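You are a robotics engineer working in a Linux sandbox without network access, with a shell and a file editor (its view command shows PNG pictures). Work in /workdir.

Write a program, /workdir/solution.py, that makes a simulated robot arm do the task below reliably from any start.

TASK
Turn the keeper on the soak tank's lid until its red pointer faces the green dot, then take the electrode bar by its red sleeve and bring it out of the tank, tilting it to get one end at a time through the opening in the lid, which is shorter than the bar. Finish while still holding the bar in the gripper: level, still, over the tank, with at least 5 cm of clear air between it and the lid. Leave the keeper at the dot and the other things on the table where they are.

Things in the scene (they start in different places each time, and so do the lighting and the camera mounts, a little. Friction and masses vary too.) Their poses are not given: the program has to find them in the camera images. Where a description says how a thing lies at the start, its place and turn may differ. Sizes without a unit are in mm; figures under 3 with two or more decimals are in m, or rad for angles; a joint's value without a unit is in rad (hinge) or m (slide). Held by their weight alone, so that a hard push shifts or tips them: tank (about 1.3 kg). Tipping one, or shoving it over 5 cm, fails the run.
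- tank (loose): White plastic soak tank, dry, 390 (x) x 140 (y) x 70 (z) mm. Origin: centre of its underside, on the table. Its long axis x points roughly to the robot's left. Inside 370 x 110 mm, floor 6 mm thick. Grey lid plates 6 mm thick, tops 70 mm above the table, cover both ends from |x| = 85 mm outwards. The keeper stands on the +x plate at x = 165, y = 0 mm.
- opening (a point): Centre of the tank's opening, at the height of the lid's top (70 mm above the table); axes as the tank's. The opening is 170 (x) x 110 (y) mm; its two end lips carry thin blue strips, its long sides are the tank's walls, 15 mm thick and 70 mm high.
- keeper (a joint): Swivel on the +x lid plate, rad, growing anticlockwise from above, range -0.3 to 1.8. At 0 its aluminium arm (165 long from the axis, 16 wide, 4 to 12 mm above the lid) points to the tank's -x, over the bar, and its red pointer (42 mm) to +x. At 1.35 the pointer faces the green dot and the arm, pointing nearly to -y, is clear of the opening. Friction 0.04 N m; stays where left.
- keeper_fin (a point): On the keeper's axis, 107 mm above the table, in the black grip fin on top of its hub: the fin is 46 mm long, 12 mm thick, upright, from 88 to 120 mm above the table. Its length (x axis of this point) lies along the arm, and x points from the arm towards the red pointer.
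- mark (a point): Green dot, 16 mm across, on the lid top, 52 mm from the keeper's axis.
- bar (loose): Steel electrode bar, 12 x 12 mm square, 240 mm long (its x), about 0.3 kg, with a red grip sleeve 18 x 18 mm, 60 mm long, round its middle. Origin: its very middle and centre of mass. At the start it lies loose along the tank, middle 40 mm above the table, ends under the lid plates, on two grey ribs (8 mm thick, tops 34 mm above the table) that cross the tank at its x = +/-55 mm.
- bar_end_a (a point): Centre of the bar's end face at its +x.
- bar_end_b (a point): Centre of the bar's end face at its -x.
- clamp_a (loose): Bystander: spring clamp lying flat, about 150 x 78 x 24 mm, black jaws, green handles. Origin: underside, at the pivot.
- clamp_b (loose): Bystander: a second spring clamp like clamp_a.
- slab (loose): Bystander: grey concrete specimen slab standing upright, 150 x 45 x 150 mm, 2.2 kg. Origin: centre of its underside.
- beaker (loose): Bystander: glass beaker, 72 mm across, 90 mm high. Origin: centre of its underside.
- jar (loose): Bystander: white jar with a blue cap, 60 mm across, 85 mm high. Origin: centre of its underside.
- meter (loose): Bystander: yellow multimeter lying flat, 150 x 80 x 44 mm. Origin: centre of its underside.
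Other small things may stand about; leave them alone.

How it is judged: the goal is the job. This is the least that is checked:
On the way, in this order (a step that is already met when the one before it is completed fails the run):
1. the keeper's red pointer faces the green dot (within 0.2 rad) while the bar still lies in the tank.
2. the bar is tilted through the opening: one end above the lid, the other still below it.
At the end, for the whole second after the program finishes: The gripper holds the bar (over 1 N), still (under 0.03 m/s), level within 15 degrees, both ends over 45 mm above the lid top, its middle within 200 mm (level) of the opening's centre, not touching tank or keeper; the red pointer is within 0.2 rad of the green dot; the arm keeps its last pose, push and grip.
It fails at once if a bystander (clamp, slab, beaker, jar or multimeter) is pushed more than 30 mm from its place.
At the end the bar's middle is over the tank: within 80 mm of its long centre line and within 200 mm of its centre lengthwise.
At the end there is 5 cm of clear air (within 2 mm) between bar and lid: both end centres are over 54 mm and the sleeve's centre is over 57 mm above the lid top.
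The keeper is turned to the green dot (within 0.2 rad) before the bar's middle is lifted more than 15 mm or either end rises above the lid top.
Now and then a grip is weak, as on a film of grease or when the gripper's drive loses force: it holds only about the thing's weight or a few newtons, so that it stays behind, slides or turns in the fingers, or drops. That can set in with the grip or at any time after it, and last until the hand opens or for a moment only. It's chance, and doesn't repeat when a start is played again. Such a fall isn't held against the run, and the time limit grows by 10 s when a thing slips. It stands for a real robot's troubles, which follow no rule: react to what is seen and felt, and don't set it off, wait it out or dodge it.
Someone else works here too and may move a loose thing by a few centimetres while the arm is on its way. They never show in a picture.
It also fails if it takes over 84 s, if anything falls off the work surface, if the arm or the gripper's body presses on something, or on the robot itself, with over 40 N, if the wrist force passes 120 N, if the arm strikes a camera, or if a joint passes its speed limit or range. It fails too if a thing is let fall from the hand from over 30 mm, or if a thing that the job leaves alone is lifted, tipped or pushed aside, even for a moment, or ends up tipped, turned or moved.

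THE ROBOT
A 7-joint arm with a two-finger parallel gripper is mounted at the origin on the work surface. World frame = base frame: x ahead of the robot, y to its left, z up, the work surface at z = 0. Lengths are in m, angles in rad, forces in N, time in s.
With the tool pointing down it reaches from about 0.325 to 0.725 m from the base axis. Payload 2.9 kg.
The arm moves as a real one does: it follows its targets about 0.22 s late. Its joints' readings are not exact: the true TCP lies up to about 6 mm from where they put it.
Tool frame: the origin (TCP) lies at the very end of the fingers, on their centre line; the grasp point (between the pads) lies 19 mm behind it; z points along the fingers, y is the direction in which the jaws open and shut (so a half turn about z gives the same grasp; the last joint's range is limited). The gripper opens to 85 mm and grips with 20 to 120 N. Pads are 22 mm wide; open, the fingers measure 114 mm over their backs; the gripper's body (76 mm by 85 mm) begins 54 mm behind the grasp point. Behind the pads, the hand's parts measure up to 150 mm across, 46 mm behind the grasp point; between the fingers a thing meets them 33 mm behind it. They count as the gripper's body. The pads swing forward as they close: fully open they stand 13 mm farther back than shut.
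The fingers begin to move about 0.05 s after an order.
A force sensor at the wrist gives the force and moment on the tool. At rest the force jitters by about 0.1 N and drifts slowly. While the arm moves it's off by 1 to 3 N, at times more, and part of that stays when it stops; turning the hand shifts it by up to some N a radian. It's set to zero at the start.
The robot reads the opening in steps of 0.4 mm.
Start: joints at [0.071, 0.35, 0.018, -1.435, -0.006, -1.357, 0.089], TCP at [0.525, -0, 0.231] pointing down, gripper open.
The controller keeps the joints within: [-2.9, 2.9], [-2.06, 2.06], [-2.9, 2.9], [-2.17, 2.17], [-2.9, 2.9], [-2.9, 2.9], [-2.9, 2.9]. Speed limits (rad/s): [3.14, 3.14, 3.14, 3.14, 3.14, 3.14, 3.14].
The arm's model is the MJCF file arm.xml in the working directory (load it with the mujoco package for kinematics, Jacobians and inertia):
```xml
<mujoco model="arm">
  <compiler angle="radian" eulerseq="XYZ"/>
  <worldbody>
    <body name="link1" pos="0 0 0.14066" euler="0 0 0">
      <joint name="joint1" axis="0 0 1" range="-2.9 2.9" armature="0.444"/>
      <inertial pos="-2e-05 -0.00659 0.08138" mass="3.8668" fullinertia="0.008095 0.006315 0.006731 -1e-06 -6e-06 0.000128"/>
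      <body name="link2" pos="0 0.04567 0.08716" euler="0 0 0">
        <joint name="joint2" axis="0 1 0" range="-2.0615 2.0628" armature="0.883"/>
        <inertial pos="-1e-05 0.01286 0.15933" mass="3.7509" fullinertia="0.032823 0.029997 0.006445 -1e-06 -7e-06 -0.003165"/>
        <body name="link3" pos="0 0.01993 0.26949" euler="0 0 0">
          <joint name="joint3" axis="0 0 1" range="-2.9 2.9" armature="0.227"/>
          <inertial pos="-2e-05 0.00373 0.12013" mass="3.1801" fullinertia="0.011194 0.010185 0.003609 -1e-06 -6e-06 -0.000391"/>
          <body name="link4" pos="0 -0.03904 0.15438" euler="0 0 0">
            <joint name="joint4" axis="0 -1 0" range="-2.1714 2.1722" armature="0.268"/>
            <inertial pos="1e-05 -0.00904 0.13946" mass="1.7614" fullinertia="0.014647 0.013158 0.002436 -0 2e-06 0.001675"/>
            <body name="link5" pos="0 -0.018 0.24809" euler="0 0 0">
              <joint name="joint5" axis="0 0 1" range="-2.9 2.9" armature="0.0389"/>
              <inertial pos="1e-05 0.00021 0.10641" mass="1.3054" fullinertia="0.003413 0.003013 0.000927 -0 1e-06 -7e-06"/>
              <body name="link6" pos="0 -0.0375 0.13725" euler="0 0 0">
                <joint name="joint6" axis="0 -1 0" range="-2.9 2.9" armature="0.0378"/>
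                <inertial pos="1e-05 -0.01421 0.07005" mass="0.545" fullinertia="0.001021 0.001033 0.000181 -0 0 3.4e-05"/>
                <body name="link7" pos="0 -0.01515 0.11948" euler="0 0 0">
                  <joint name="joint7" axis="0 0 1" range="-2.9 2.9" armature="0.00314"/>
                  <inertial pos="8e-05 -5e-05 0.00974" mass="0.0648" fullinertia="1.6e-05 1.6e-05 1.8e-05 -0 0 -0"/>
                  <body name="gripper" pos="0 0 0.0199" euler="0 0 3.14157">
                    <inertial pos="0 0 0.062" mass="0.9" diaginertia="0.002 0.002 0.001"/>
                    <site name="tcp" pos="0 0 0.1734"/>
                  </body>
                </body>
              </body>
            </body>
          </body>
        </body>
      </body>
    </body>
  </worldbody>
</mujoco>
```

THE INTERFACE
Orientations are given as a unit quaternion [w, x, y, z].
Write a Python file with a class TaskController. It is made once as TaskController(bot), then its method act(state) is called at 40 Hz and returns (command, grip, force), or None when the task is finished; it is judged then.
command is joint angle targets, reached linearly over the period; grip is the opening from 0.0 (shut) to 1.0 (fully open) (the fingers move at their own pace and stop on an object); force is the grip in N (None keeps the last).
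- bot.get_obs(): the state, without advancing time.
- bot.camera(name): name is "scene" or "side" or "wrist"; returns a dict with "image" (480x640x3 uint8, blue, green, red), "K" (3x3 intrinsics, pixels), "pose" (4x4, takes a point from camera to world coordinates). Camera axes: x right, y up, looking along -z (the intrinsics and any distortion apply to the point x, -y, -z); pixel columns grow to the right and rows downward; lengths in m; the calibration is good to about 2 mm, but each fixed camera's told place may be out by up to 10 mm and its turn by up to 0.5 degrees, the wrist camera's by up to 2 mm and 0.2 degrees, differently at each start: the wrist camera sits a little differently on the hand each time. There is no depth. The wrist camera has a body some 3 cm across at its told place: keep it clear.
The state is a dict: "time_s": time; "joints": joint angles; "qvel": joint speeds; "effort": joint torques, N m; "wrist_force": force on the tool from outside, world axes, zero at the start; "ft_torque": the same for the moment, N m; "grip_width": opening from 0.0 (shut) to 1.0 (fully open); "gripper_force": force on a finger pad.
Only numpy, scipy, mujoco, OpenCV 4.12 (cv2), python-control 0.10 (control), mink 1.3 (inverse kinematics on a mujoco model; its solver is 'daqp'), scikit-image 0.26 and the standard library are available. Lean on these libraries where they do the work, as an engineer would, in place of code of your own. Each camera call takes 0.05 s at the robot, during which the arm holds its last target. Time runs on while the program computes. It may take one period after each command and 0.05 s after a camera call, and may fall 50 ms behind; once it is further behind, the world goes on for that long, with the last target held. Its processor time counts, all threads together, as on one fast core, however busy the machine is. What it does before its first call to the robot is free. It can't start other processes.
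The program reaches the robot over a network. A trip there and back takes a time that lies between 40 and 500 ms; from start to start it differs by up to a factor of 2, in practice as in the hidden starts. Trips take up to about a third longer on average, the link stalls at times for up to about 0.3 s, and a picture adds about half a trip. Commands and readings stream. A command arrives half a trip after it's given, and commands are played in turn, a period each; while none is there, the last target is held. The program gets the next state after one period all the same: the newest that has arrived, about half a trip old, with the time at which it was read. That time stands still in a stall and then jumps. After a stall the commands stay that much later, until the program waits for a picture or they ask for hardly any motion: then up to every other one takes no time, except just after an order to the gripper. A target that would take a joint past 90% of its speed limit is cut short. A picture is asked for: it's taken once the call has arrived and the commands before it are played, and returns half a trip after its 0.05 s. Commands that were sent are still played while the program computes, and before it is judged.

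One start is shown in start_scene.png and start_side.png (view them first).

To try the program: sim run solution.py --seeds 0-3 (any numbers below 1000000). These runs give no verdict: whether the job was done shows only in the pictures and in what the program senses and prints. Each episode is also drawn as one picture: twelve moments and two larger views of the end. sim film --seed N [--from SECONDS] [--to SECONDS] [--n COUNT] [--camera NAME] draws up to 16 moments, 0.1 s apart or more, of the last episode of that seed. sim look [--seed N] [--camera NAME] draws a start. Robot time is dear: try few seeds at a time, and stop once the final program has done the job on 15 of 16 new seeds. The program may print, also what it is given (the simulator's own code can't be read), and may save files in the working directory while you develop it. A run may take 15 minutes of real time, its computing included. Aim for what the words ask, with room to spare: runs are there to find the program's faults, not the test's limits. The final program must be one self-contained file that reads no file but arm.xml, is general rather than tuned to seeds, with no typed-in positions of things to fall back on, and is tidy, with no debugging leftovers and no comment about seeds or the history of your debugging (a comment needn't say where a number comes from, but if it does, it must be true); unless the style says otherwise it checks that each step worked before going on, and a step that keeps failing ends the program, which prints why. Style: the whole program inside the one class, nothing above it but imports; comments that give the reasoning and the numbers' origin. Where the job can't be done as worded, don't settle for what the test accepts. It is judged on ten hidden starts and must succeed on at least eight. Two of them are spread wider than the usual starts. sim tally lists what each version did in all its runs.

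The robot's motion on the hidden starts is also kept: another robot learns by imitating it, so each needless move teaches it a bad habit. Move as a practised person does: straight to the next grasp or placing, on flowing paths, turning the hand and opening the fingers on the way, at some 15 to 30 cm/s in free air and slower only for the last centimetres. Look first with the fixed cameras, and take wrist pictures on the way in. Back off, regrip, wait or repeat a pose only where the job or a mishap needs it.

View /workdir/start_scene.png

View /workdir/start_side.png

```bash
cd /workdir; ls -la; cat arm.xml | head -5; sim --help; nproc; python -V
```

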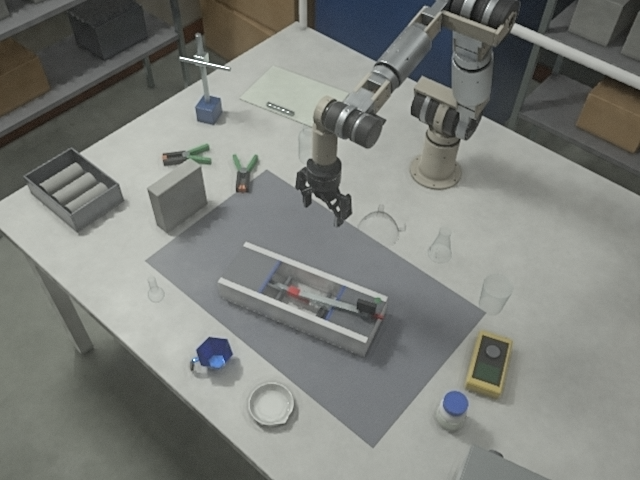

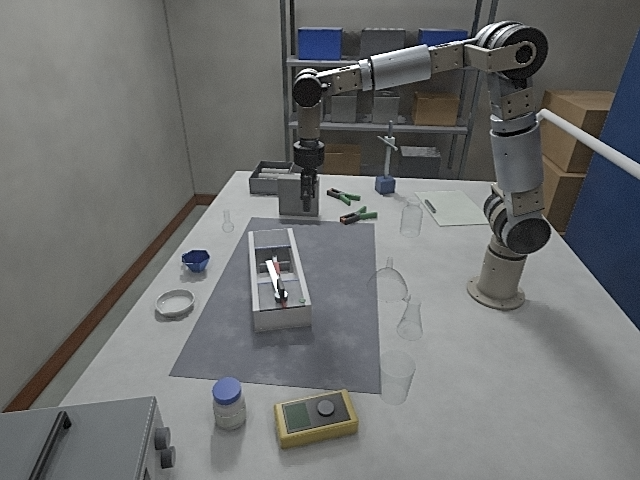

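```text
total 840
drwxr-xr-x  3 agent agent   4096 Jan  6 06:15 .
drwxr-xr-x 23 root  root    4096 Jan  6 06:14 ..
-rw-r--r--  1 agent agent   2418 Jan  1  1970 arm.xml
drwxr-xr-x  2 agent agent   4096 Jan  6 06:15 pics
-rw-r--r--  1 agent agent 398687 Jan  1  1970 start_scene.png
-rw-r--r--  1 agent agent 440297 Jan  1  1970 start_side.png
<mujoco model="arm">
  <compiler angle="radian" eulerseq="XYZ"/>
  <worldbody>
    <body name="link1" pos="0 0 0.14066" euler="0 0 0">
      <joint name="joint1" axis="0 0 1" range="-2.9 2.9" armature="0.444"/>
usage: sim [-h] {run,look,film,tally} ...

positional arguments:
  {run,look,film,tally}

options:
  -h, --help            show this help message and exit
4
Python 3.13.15
```

```bash
cd /workdir; for c in run look film tally; do sim $c --help; done; ls pics; sim look --seed 1 --camera wrist; sim tally
```

```text
usage: sim run [-h] [--seeds SEEDS] [--film] program

positional arguments:
  program

options:
  -h, --help     show this help message and exit
  --seeds SEEDS
  --film
usage: sim look [-h] [--seed SEED] [--camera CAMERA]

options:
  -h, --help       show this help message and exit
  --seed SEED
  --camera CAMERA
usage: sim film [-h] [--seed SEED] [--from START] [--to STOP] [--n N]
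                [--camera CAMERA]

options:
  -h, --help       show this help message and exit
  --seed SEED
  --from START
  --to STOP
  --n N
  --camera CAMERA
usage: sim tally [-h] [program]

positional arguments:
  program

options:
  -h, --help  show this help message and exit
picture: /workdir/pics/look_1.png
no runs yet
```

View /workdir/pics/look_1.png

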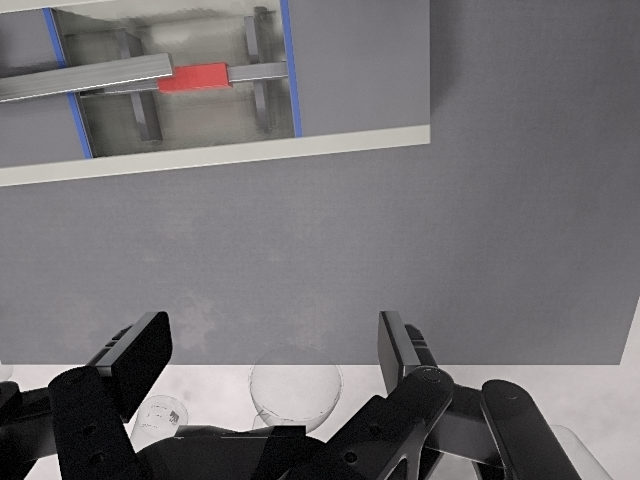

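```bash
cd /workdir; mkdir -p dev data; cat > dev/probe.py <<'E'
import numpy as np, pickle, time, os
class TaskController:
    def __init__(s, bot):
        s.bot=bot; s.n=0
    def act(s, st):
        s.n+=1
        if s.n==1:
            print(st)
            d={'st':st}
            for c in ('scene','side','wrist'):
                d[c]=s.bot.camera(c); print(c, s.bot.get_obs()['time_s'], {k:np.round(v,4).tolist() for k,v in d[c].items() if k!='image'})
            pickle.dump(d,open('data/p_%d.pkl'%(time.time()*1000),'wb'))
            s.q=st['joints']
        print(s.n, st['time_s'])
        if s.n>3: return None
        return s.q,1.0,None
E
sim run dev/probe.py --seeds 0-5; ls data pics
```

```text
seed 0: ran (3.43 s)
  peaks (forces smoothed over 0.04 s; joint_speed as a share of its limit): {'wrist_N': 0.01, 'joint_speed': 0.0}
  printed:
    {'time_s': 0.0, 'joints': array([ 6.76665594e-02,  3.54678326e-01,  2.22437738e-02, -1.43476598e+00,
           -1.15170140e-03, -1.35782251e+00,  9.05340619e-02]), 'qvel': array([-0.00147068, -0.00049524, -0.00100475,  0.00037763,  0.00033383,
            0.00142474,  0.00027555]), 'effort': array([-2.40013869e-02, -2.33143194e+01, -1.52781362e+00,  1.72663535e+01,
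           -1.12071378e+00, -3.04242766e-02,  2.32033297e-02]), 'wrist_force': array([0., 0., 0.]), 'ft_torque': array([-0.00272315, -0.00176144, -0.00409605]), 'gripper_force': 0.0, 'grip_width': 1.000304449648712}
    scene 0.425 {'K': [[641.8384, 0.0, 319.1404], [0.0, 641.8384, 237.0475], [0.0, 0.0, 1.0]], 'pose': [[-0.6687, -0.5733, 0.4734, 1.256], [0.7434, -0.5248, 0.4146, 0.6271], [0.0107, 0.6292, 0.7771, 1.3628], [0.0, 0.0, 0.0, 1.0]]}
    side 1.0833 {'K': [[406.1547, 0.0, 317.178], [0.0, 406.1547, 240.6044], [0.0, 0.0, 1.0]], 'pose': [[-0.9967, 0.0565, -0.0591, 0.4292], [-0.0792, -0.4884, 0.869, 0.9625], [0.0202, 0.8708, 0.4912, 0.6681], [0.0, 0.0, 0.0, 1.0]]}
    wrist 1.6833 {'K': [[356.6314, 0.0, 320.432], [0.0, 356.6314, 243.5377], [0.0, 0.0, 1.0]], 'pose': [[-0.0014, 0.9505, 0.3107, 0.6038], [-1.0, 0.0008, -0.007, -0.0173], [-0.0069, -0.3107, 0.9505, 0.3701], [0.0, 0.0, 0.0, 1.0]]}
    1 0.0
    2 1.7083
    3 1.7333
    4 1.7583
seed 1: ran (3.14 s)
  peaks (forces smoothed over 0.04 s; joint_speed as a share of its limit): {'wrist_N': 0.01, 'joint_speed': 0.0}
  printed:
    {'time_s': 0.0, 'joints': array([ 6.76701245e-02,  3.54681593e-01,  2.22388019e-02, -1.43476952e+00,
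           -1.15069430e-03, -1.35781308e+00,  9.05270152e-02]), 'qvel': array([-1.31424441e-03, -9.79450801e-05,  1.03630273e-03,  1.30311542e-03,
            4.68122932e-04,  6.12702375e-04,  5.82040834e-04]), 'effort': array([-2.06141044e-02, -2.32891148e+01, -1.51569685e+00,  1.72963568e+01,
           -1.09826185e+00, -2.07439450e-02,  2.28086935e-02]), 'wrist_force': array([0., 0., 0.]), 'ft_torque': array([ 0.00404203, -0.00924797,  0.00273611]), 'gripper_force': 0.0, 'grip_width': 1.000304449648712}
    scene 0.35 {'K': [[641.8384, 0.0, 319.1404], [0.0, 641.8384, 237.0475], [0.0, 0.0, 1.0]], 'pose': [[-0.6538, -0.5852, 0.4796, 1.2605], [0.7566, -0.5111, 0.4078, 0.6068], [0.0065, 0.6295, 0.7769, 1.3206], [0.0, 0.0, 0.0, 1.0]]}
    side 0.925 {'K': [[406.1547, 0.0, 317.178], [0.0, 406.1547, 240.6044], [0.0, 0.0, 1.0]], 'pose': [[-0.9984, 0.0107, -0.0547, 0.4288], [-0.0527, -0.4966, 0.8664, 0.9764], [-0.0179, 0.8679, 0.4964, 0.683], [0.0, 0.0, 0.0, 1.0]]}
    wrist 1.4 {'K': [[356.6314, 0.0, 320.432], [0.0, 356.6314, 243.5377], [0.0, 0.0, 1.0]], 'pose': [[-0.0014, 0.9505, 0.3107, 0.6038], [-1.0, 0.0008, -0.007, -0.0173], [-0.0069, -0.3107, 0.9505, 0.3701], [0.0, 0.0, 0.0, 1.0]]}
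    1 0.0
    2 1.4667
    3 1.4667
    4 1.525
seed 2: ran (3.88 s)
  peaks (forces smoothed over 0.04 s; joint_speed as a share of its limit): {'wrist_N': 0.01, 'joint_speed': 0.0}
  printed:
    {'time_s': 0.0, 'joints': array([ 6.76749231e-02,  3.54681715e-01,  2.22410949e-02, -1.43476631e+00,
           -1.15457304e-03, -1.35781022e+00,  9.05293912e-02]), 'qvel': array([ 2.66006868e-04,  3.28894078e-04,  5.22355947e-04, -4.02293281e-04,
            3.36058985e-04,  6.68385791e-05,  2.51347298e-04]), 'effort': array([-2.44560875e-02, -2.33122497e+01, -1.55336712e+00,  1.72660786e+01,
           -1.11380871e+00, -2.87136764e-02, -4.05942840e-03]), 'wrist_force': array([0., 0., 0.]), 'ft_torque': array([ 0.00101797,  0.00531082, -0.00289247]), 'gripper_force': 0.0, 'grip_width': 1.000304449648712}
    scene 0.5417 {'K': [[641.8384, 0.0, 319.1404], [0.0, 641.8384, 237.0475], [0.0, 0.0, 1.0]], 'pose': [[-0.6594, -0.5864, 0.4705, 1.274], [0.7517, -0.5035, 0.4259, 0.6364], [-0.0129, 0.6345, 0.7728, 1.3446], [0.0, 0.0, 0.0, 1.0]]}
    side 1.275 {'K': [[406.1547, 0.0, 317.178], [0.0, 406.1547, 240.6044], [0.0, 0.0, 1.0]], 'pose': [[-0.9962, 0.0446, -0.0745, 0.4262], [-0.0868, -0.5034, 0.8597, 0.9828], [0.0009, 0.8629, 0.5054, 0.7055], [0.0, 0.0, 0.0, 1.0]]}
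    wrist 1.9417 {'K': [[356.6314, 0.0, 320.432], [0.0, 356.6314, 243.5377], [0.0, 0.0, 1.0]], 'pose': [[-0.0014, 0.9505, 0.3107, 0.6038], [-1.0, 0.0008, -0.007, -0.0173], [-0.0069, -0.3107, 0.9505, 0.3701], [0.0, 0.0, 0.0, 1.0]]}
    1 0.0
    2 1.9667
    3 2.0917
    4 2.1167
seed 3: ran (3.06 s)
  peaks (forces smoothed over 0.04 s; joint_speed as a share of its limit): {'wrist_N': 0.01, 'joint_speed': 0.0}
  printed:
    {'time_s': 0.0, 'joints': array([ 6.76714654e-02,  3.54681074e-01,  2.22375341e-02, -1.43476671e+00,
           -1.14589606e-03, -1.35781496e+00,  9.05305153e-02]), 'qvel': array([-0.00029242,  0.00054003, -0.00032988, -0.00015321, -0.00018224,
           -0.00085027,  0.00011184]), 'effort': array([ 1.13314965e-03, -2.33014865e+01, -1.54020808e+00,  1.72430604e+01,
           -1.11446399e+00, -1.40842950e-02,  2.80690010e-02]), 'wrist_force': array([0., 0., 0.]), 'ft_torque': array([-0.00269014, -0.00373979, -0.00571878]), 'gripper_force': 0.0, 'grip_width': 1.000304449648712}
    scene 0.35 {'K': [[641.8384, 0.0, 319.1404], [0.0, 641.8384, 237.0475], [0.0, 0.0, 1.0]], 'pose': [[-0.6632, -0.5823, 0.4703, 1.2745], [0.7484, -0.5098, 0.4242, 0.6219], [-0.0073, 0.6333, 0.7739, 1.3462], [0.0, 0.0, 0.0, 1.0]]}
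    side 0.8833 {'K': [[406.1547, 0.0, 317.178], [0.0, 406.1547, 240.6044], [0.0, 0.0, 1.0]], 'pose': [[-0.9972, 0.0408, -0.0621, 0.4086], [-0.0739, -0.4621, 0.8837, 0.9902], [0.0074, 0.8859, 0.4638, 0.6707], [0.0, 0.0, 0.0, 1.0]]}
    wrist 1.3917 {'K': [[356.6314, 0.0, 320.432], [0.0, 356.6314, 243.5377], [0.0, 0.0, 1.0]], 'pose': [[-0.0014, 0.9505, 0.3107, 0.6038], [-1.0, 0.0008, -0.007, -0.0173], [-0.0069, -0.3107, 0.9505, 0.3701], [0.0, 0.0, 0.0, 1.0]]}
    1 0.0
    2 1.425
    3 1.45
    4 1.475
seed 4: ran (3.24 s)
  peaks (forces smoothed over 0.04 s; joint_speed as a share of its limit): {'wrist_N': 0.01, 'joint_speed': 0.0}
  printed:
    {'time_s': 0.0, 'joints': array([ 6.76709647e-02,  3.54681743e-01,  2.22400881e-02, -1.43476386e+00,
           -1.14995062e-03, -1.35781520e+00,  9.05227789e-02]), 'qvel': array([-0.00071019, -0.00052725, -0.0006099 ,  0.00062993,  0.00022806,
           -0.00041364,  0.00010906]), 'effort': array([-1.54109797e-02, -2.33326479e+01, -1.54941865e+00,  1.72707008e+01,
           -1.12592987e+00,  4.46766451e-03, -1.01652392e-02]), 'wrist_force': array([0., 0., 0.]), 'ft_torque': array([ 0.01062216, -0.00762928,  0.01140699]), 'gripper_force': 0.0, 'grip_width': 1.000304449648712}
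    scene 0.425 {'K': [[641.8384, 0.0, 319.1404], [0.0, 641.8384, 237.0475], [0.0, 0.0, 1.0]], 'pose': [[-0.6506, -0.5824, 0.4874, 1.2717], [0.7594, -0.4959, 0.4211, 0.6458], [-0.0035, 0.6441, 0.7649, 1.3492], [0.0, 0.0, 0.0, 1.0]]}
    side 0.9583 {'K': [[406.1547, 0.0, 317.178], [0.0, 406.1547, 240.6044], [0.0, 0.0, 1.0]], 'pose': [[-0.9993, 0.0252, -0.0277, 0.4443], [-0.0367, -0.5057, 0.8619, 0.9479], [0.0077, 0.8623, 0.5063, 0.6976], [0.0, 0.0, 0.0, 1.0]]}
    wrist 1.5 {'K': [[356.6314, 0.0, 320.432], [0.0, 356.6314, 243.5377], [0.0, 0.0, 1.0]], 'pose': [[-0.0014, 0.9505, 0.3107, 0.6038], [-1.0, 0.0008, -0.007, -0.0173], [-0.0069, -0.3107, 0.9505, 0.3701], [0.0, 0.0, 0.0, 1.0]]}
    1 0.0
    2 1.525
    3 1.55
    4 1.575
seed 5: ran (3.29 s)
  peaks (forces smoothed over 0.04 s; joint_speed as a share of its limit): {'wrist_N': 0.01, 'joint_speed': 0.0}
  printed:
    {'time_s': 0.0, 'joints': array([ 6.76717340e-02,  3.54677963e-01,  2.22391611e-02, -1.43477215e+00,
           -1.14927338e-03, -1.35781968e+00,  9.05216991e-02]), 'qvel': array([-0.0009256 , -0.00100049,  0.00020656,  0.00036095,  0.00028932,
           -0.00154861, -0.0005112 ]), 'effort': array([-4.89820481e-03, -2.33387697e+01, -1.52631824e+00,  1.72314589e+01,
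           -1.13047810e+00, -3.49731975e-02,  3.34889453e-02]), 'wrist_force': array([0., 0., 0.]), 'ft_torque': array([-0.00089769,  0.00240285,  0.00385179]), 'gripper_force': 0.0, 'grip_width': 1.000304449648712}
    scene 0.475 {'K': [[641.8384, 0.0, 319.1404], [0.0, 641.8384, 237.0475], [0.0, 0.0, 1.0]], 'pose': [[-0.6881, -0.5542, 0.4683, 1.2642], [0.7254, -0.5388, 0.4283, 0.6174], [0.015, 0.6345, 0.7728, 1.347], [0.0, 0.0, 0.0, 1.0]]}
    side 1.05 {'K': [[406.1547, 0.0, 317.178], [0.0, 406.1547, 240.6044], [0.0, 0.0, 1.0]], 'pose': [[-0.9976, 0.0095, -0.0679, 0.4097], [-0.0639, -0.4862, 0.8715, 0.9727], [-0.0248, 0.8738, 0.4856, 0.6907], [0.0, 0.0, 0.0, 1.0]]}
    wrist 1.575 {'K': [[356.6314, 0.0, 320.432], [0.0, 356.6314, 243.5377], [0.0, 0.0, 1.0]], 'pose': [[-0.0014, 0.9505, 0.3107, 0.6038], [-1.0, 0.0008, -0.007, -0.0173], [-0.0069, -0.3107, 0.9505, 0.3701], [0.0, 0.0, 0.0, 1.0]]}
    1 0.0
    2 1.6
    3 1.625
    4 1.65
seed 0 drawn, picture: /workdir/pics/film_6_0.png
seed 1 drawn, picture: /workdir/pics/film_6_1.png
seed 2 drawn, picture: /workdir/pics/film_6_2.png
seed 3 drawn, picture: /workdir/pics/film_6_3.png
seed 4 drawn, picture: /workdir/pics/film_6_4.png
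seed 5 drawn, picture: /workdir/pics/film_6_5.png
6 run
data:
p_1799216192611.pkl
p_1799216195300.pkl
p_1799216195721.pkl
p_1799216196352.pkl
p_1799216206493.pkl
p_1799216209260.pkl

pics:
film_6_0.png
film_6_1.png
film_6_2.png
film_6_3.png
film_6_4.png
film_6_5.png
look_1.png
```

```bash
cd /workdir; cat > dev/mont.py <<'E'
import pickle,glob,cv2,numpy as np,mujoco
fs=sorted(glob.glob('data/p_*.pkl'))
rows=[]
for f in fs:
    d=pickle.load(open(f,'rb'))
    rows.append(np.vstack([cv2.resize(d['scene']['image'][190:400,170:450],(640,480),interpolation=cv2.INTER_CUBIC),d['wrist']['image'][:330]]))
cv2.imwrite('pics/m.png',np.vstack([np.hstack(rows[:3]),np.hstack(rows[3:])]))
m=mujoco.MjModel.from_xml_path('arm.xml');D=mujoco.MjData(m);D.qpos[:]=d['st']['joints'];mujoco.mj_kinematics(m,D)
T=np.eye(4);T[:3,:3]=D.site_xmat[0].reshape(3,3);T[:3,3]=D.site_xpos[0]
np.set_printoptions(precision=4,suppress=True)
print(T);print(np.linalg.inv(T)@d['wrist']['pose']); print(d['wrist'].keys())
E
python dev/mont.py
```

View /workdir/pics/m.png

```text
[[ 1.     -0.0017 -0.0062  0.5249]
 [-0.0017 -1.      0.0061  0.0019]
 [-0.0062 -0.0061 -1.      0.2282]
 [ 0.      0.      0.      1.    ]]
[[ 0.0003  0.9524  0.3048  0.0781]
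 [ 1.     -0.0005  0.0007  0.0182]
 [ 0.0008  0.3048 -0.9524 -0.1425]
 [ 0.      0.      0.      1.    ]]
dict_keys(['image', 'K', 'pose'])
```

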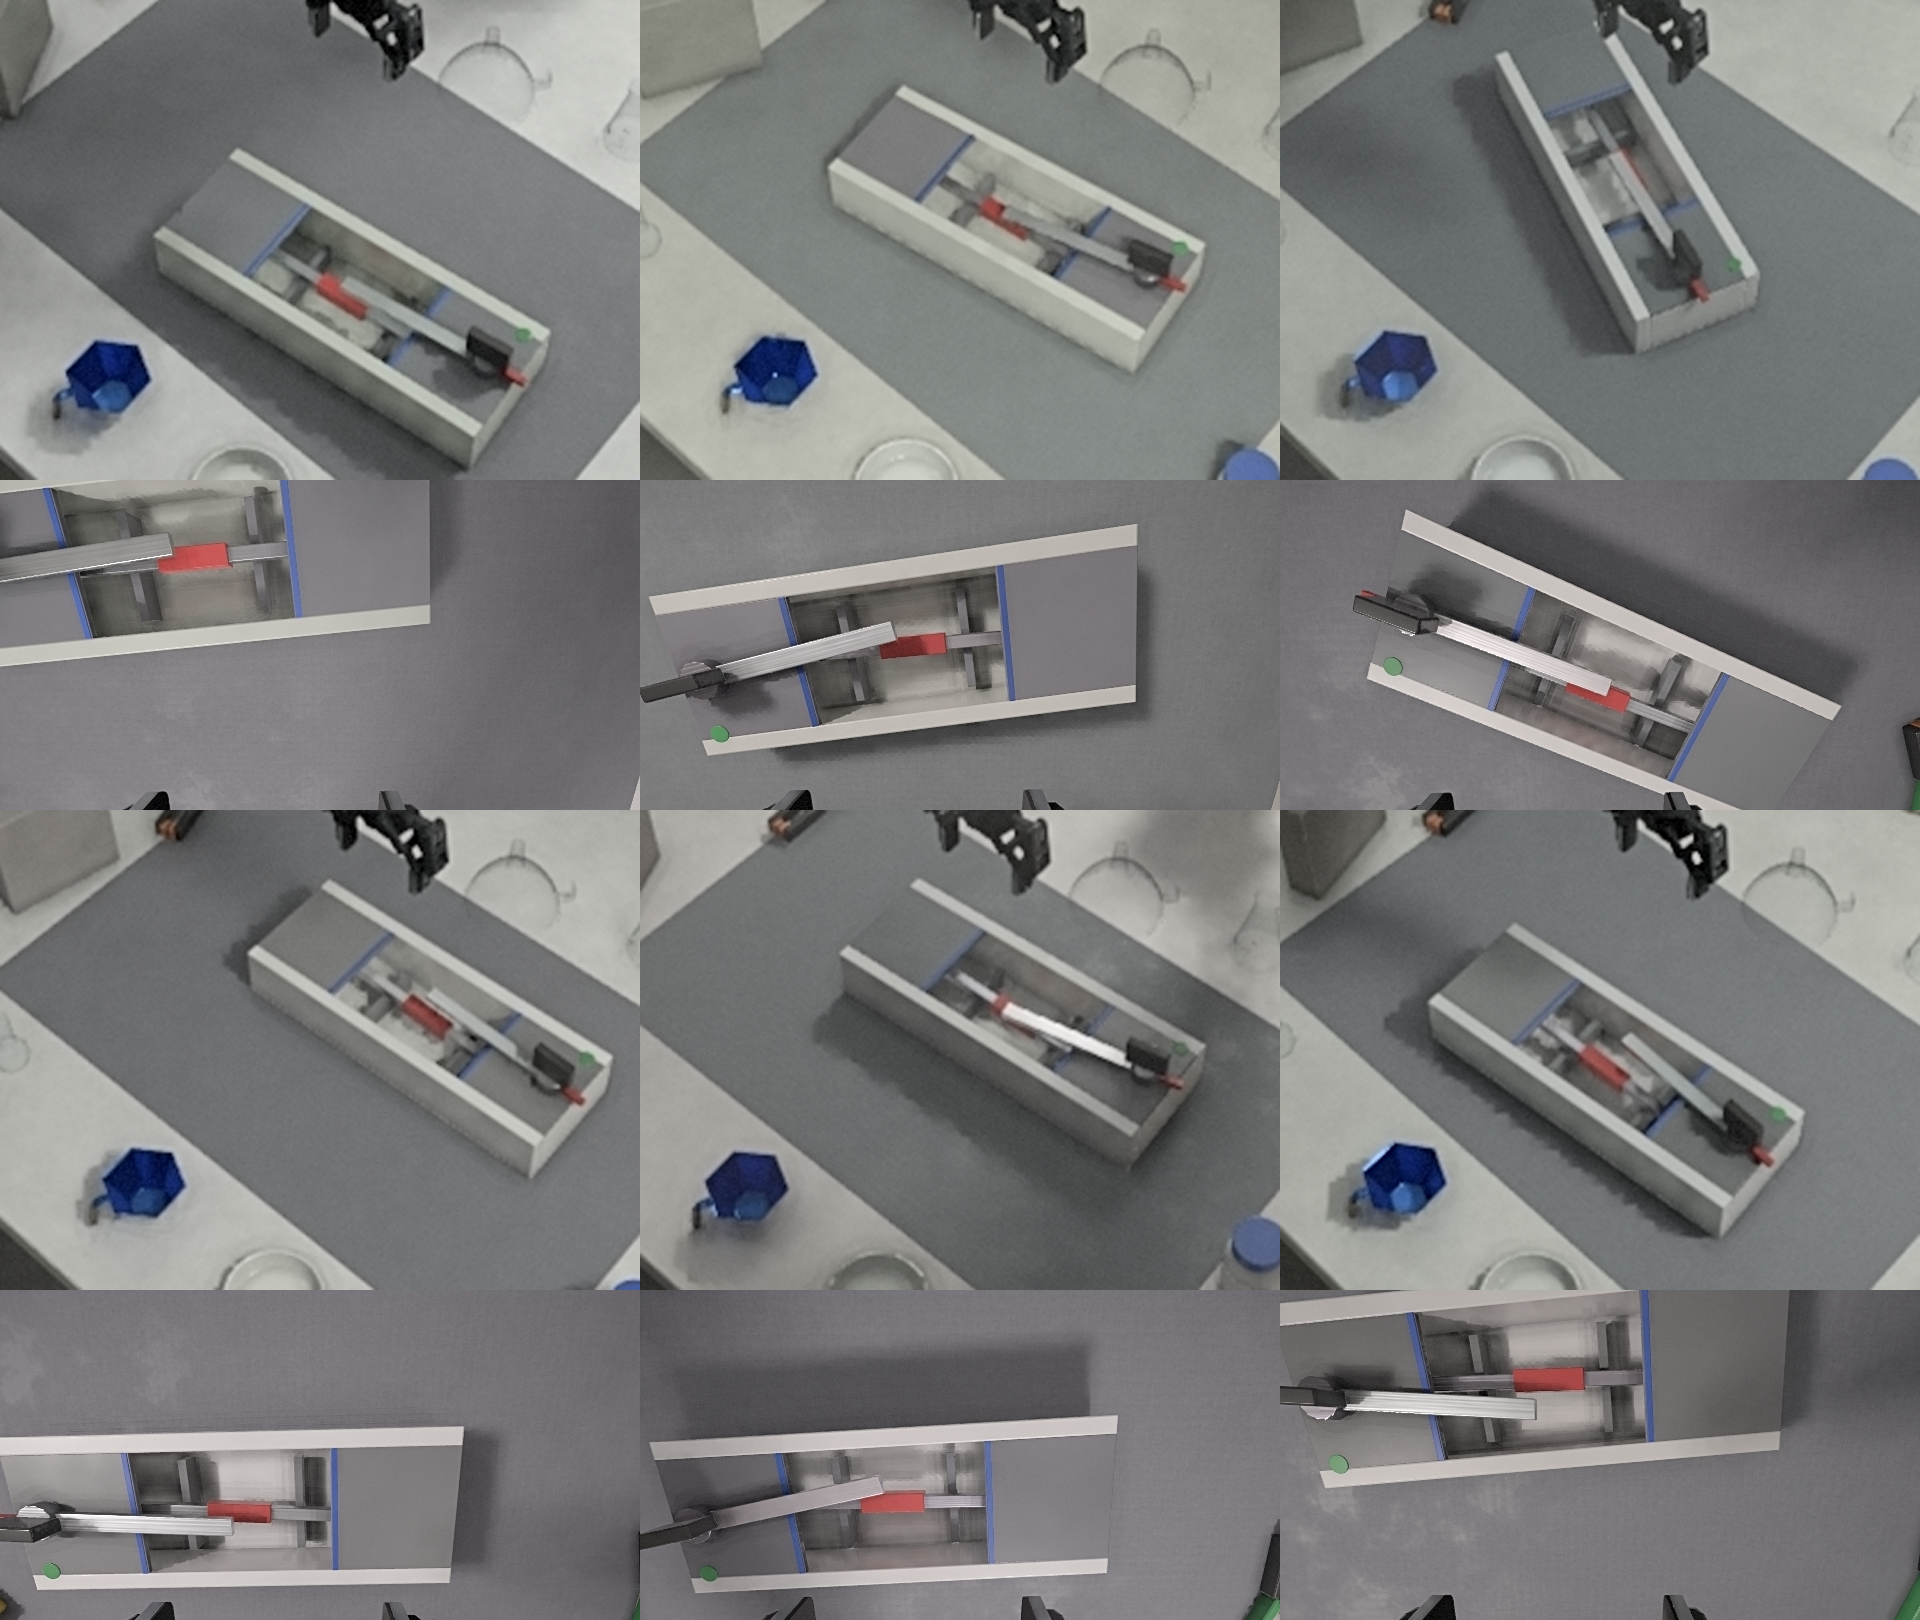

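```bash
cd /workdir; cat > dev/rect.py <<'E'
import pickle,glob,cv2,numpy as np
fs=sorted(glob.glob('data/p_*.pkl'))
def rect(v,z,x0,y0,res,w,h):
    P=v['K']@np.diag([1,-1,-1])@np.linalg.inv(v['pose'])[:3]
    A=np.array([[0,-res,x0],[-res,0,y0],[0,0,z],[0,0,1]])
    return cv2.warpPerspective(v['image'],P@A,(w,h),flags=cv2.INTER_CUBIC|cv2.WARP_INVERSE_MAP)
d=pickle.load(open(fs[1],'rb'))
a=rect(d['wrist'],.07,.68,.26,.0003,1600,800)
b=rect(d['scene'],.07,.68,.26,.0003,1600,800)
cv2.imwrite('pics/m.png',np.vstack([a,b]))
for f in fs:
    d=pickle.load(open(f,'rb'))
    for c in('scene','wrist'):
        im=d[c]['image'].astype(int);B,G,R=im.transpose(2,0,1)
        if c=='scene': B,G,R=[x[235:360,240:400] for x in (B,G,R)]
        else: B,G,R=[x[:300] for x in (B,G,R)]
        print(c,[np.sort(x.ravel())[-10] for x in (B-np.maximum(G,R),G-np.maximum(B,R),R-np.maximum(B,G))],np.median(B),np.median(G),np.median(R))
E
python dev/rect.py; MUJOCO_GL=egl python -c "
import mujoco;m=mujoco.MjModel.from_xml_path('arm.xml');mujoco.Renderer(m)" 2>&1 | tail -1
```

View /workdir/pics/m.png

```text
scene [np.int64(26), np.int64(28), np.int64(91)] 120.0 120.0 117.0
wrist [np.int64(68), np.int64(1), np.int64(116)] 123.0 120.0 123.0
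scene [np.int64(77), np.int64(5), np.int64(78)] 130.0 133.0 128.0
wrist [np.int64(54), np.int64(53), np.int64(100)] 121.0 119.0 121.0
scene [np.int64(21), np.int64(22), np.int64(40)] 113.0 112.0 107.0
wrist [np.int64(60), np.int64(36), np.int64(104)] 111.0 108.0 111.0
scene [np.int64(67), np.int64(3), np.int64(65)] 115.0 114.0 113.0
wrist [np.int64(64), np.int64(44), np.int64(98)] 123.0 118.0 122.0
scene [np.int64(17), np.int64(2), np.int64(45)] 105.0 105.0 104.0
wrist [np.int64(57), np.int64(34), np.int64(103)] 121.0 116.0 119.0
scene [np.int64(40), np.int64(29), np.int64(75)] 118.0 117.0 114.0
wrist [np.int64(59), np.int64(38), np.int64(99)] 117.0 114.0 117.0
AttributeError: 'NoneType' object has no attribute 'eglQueryString'
```

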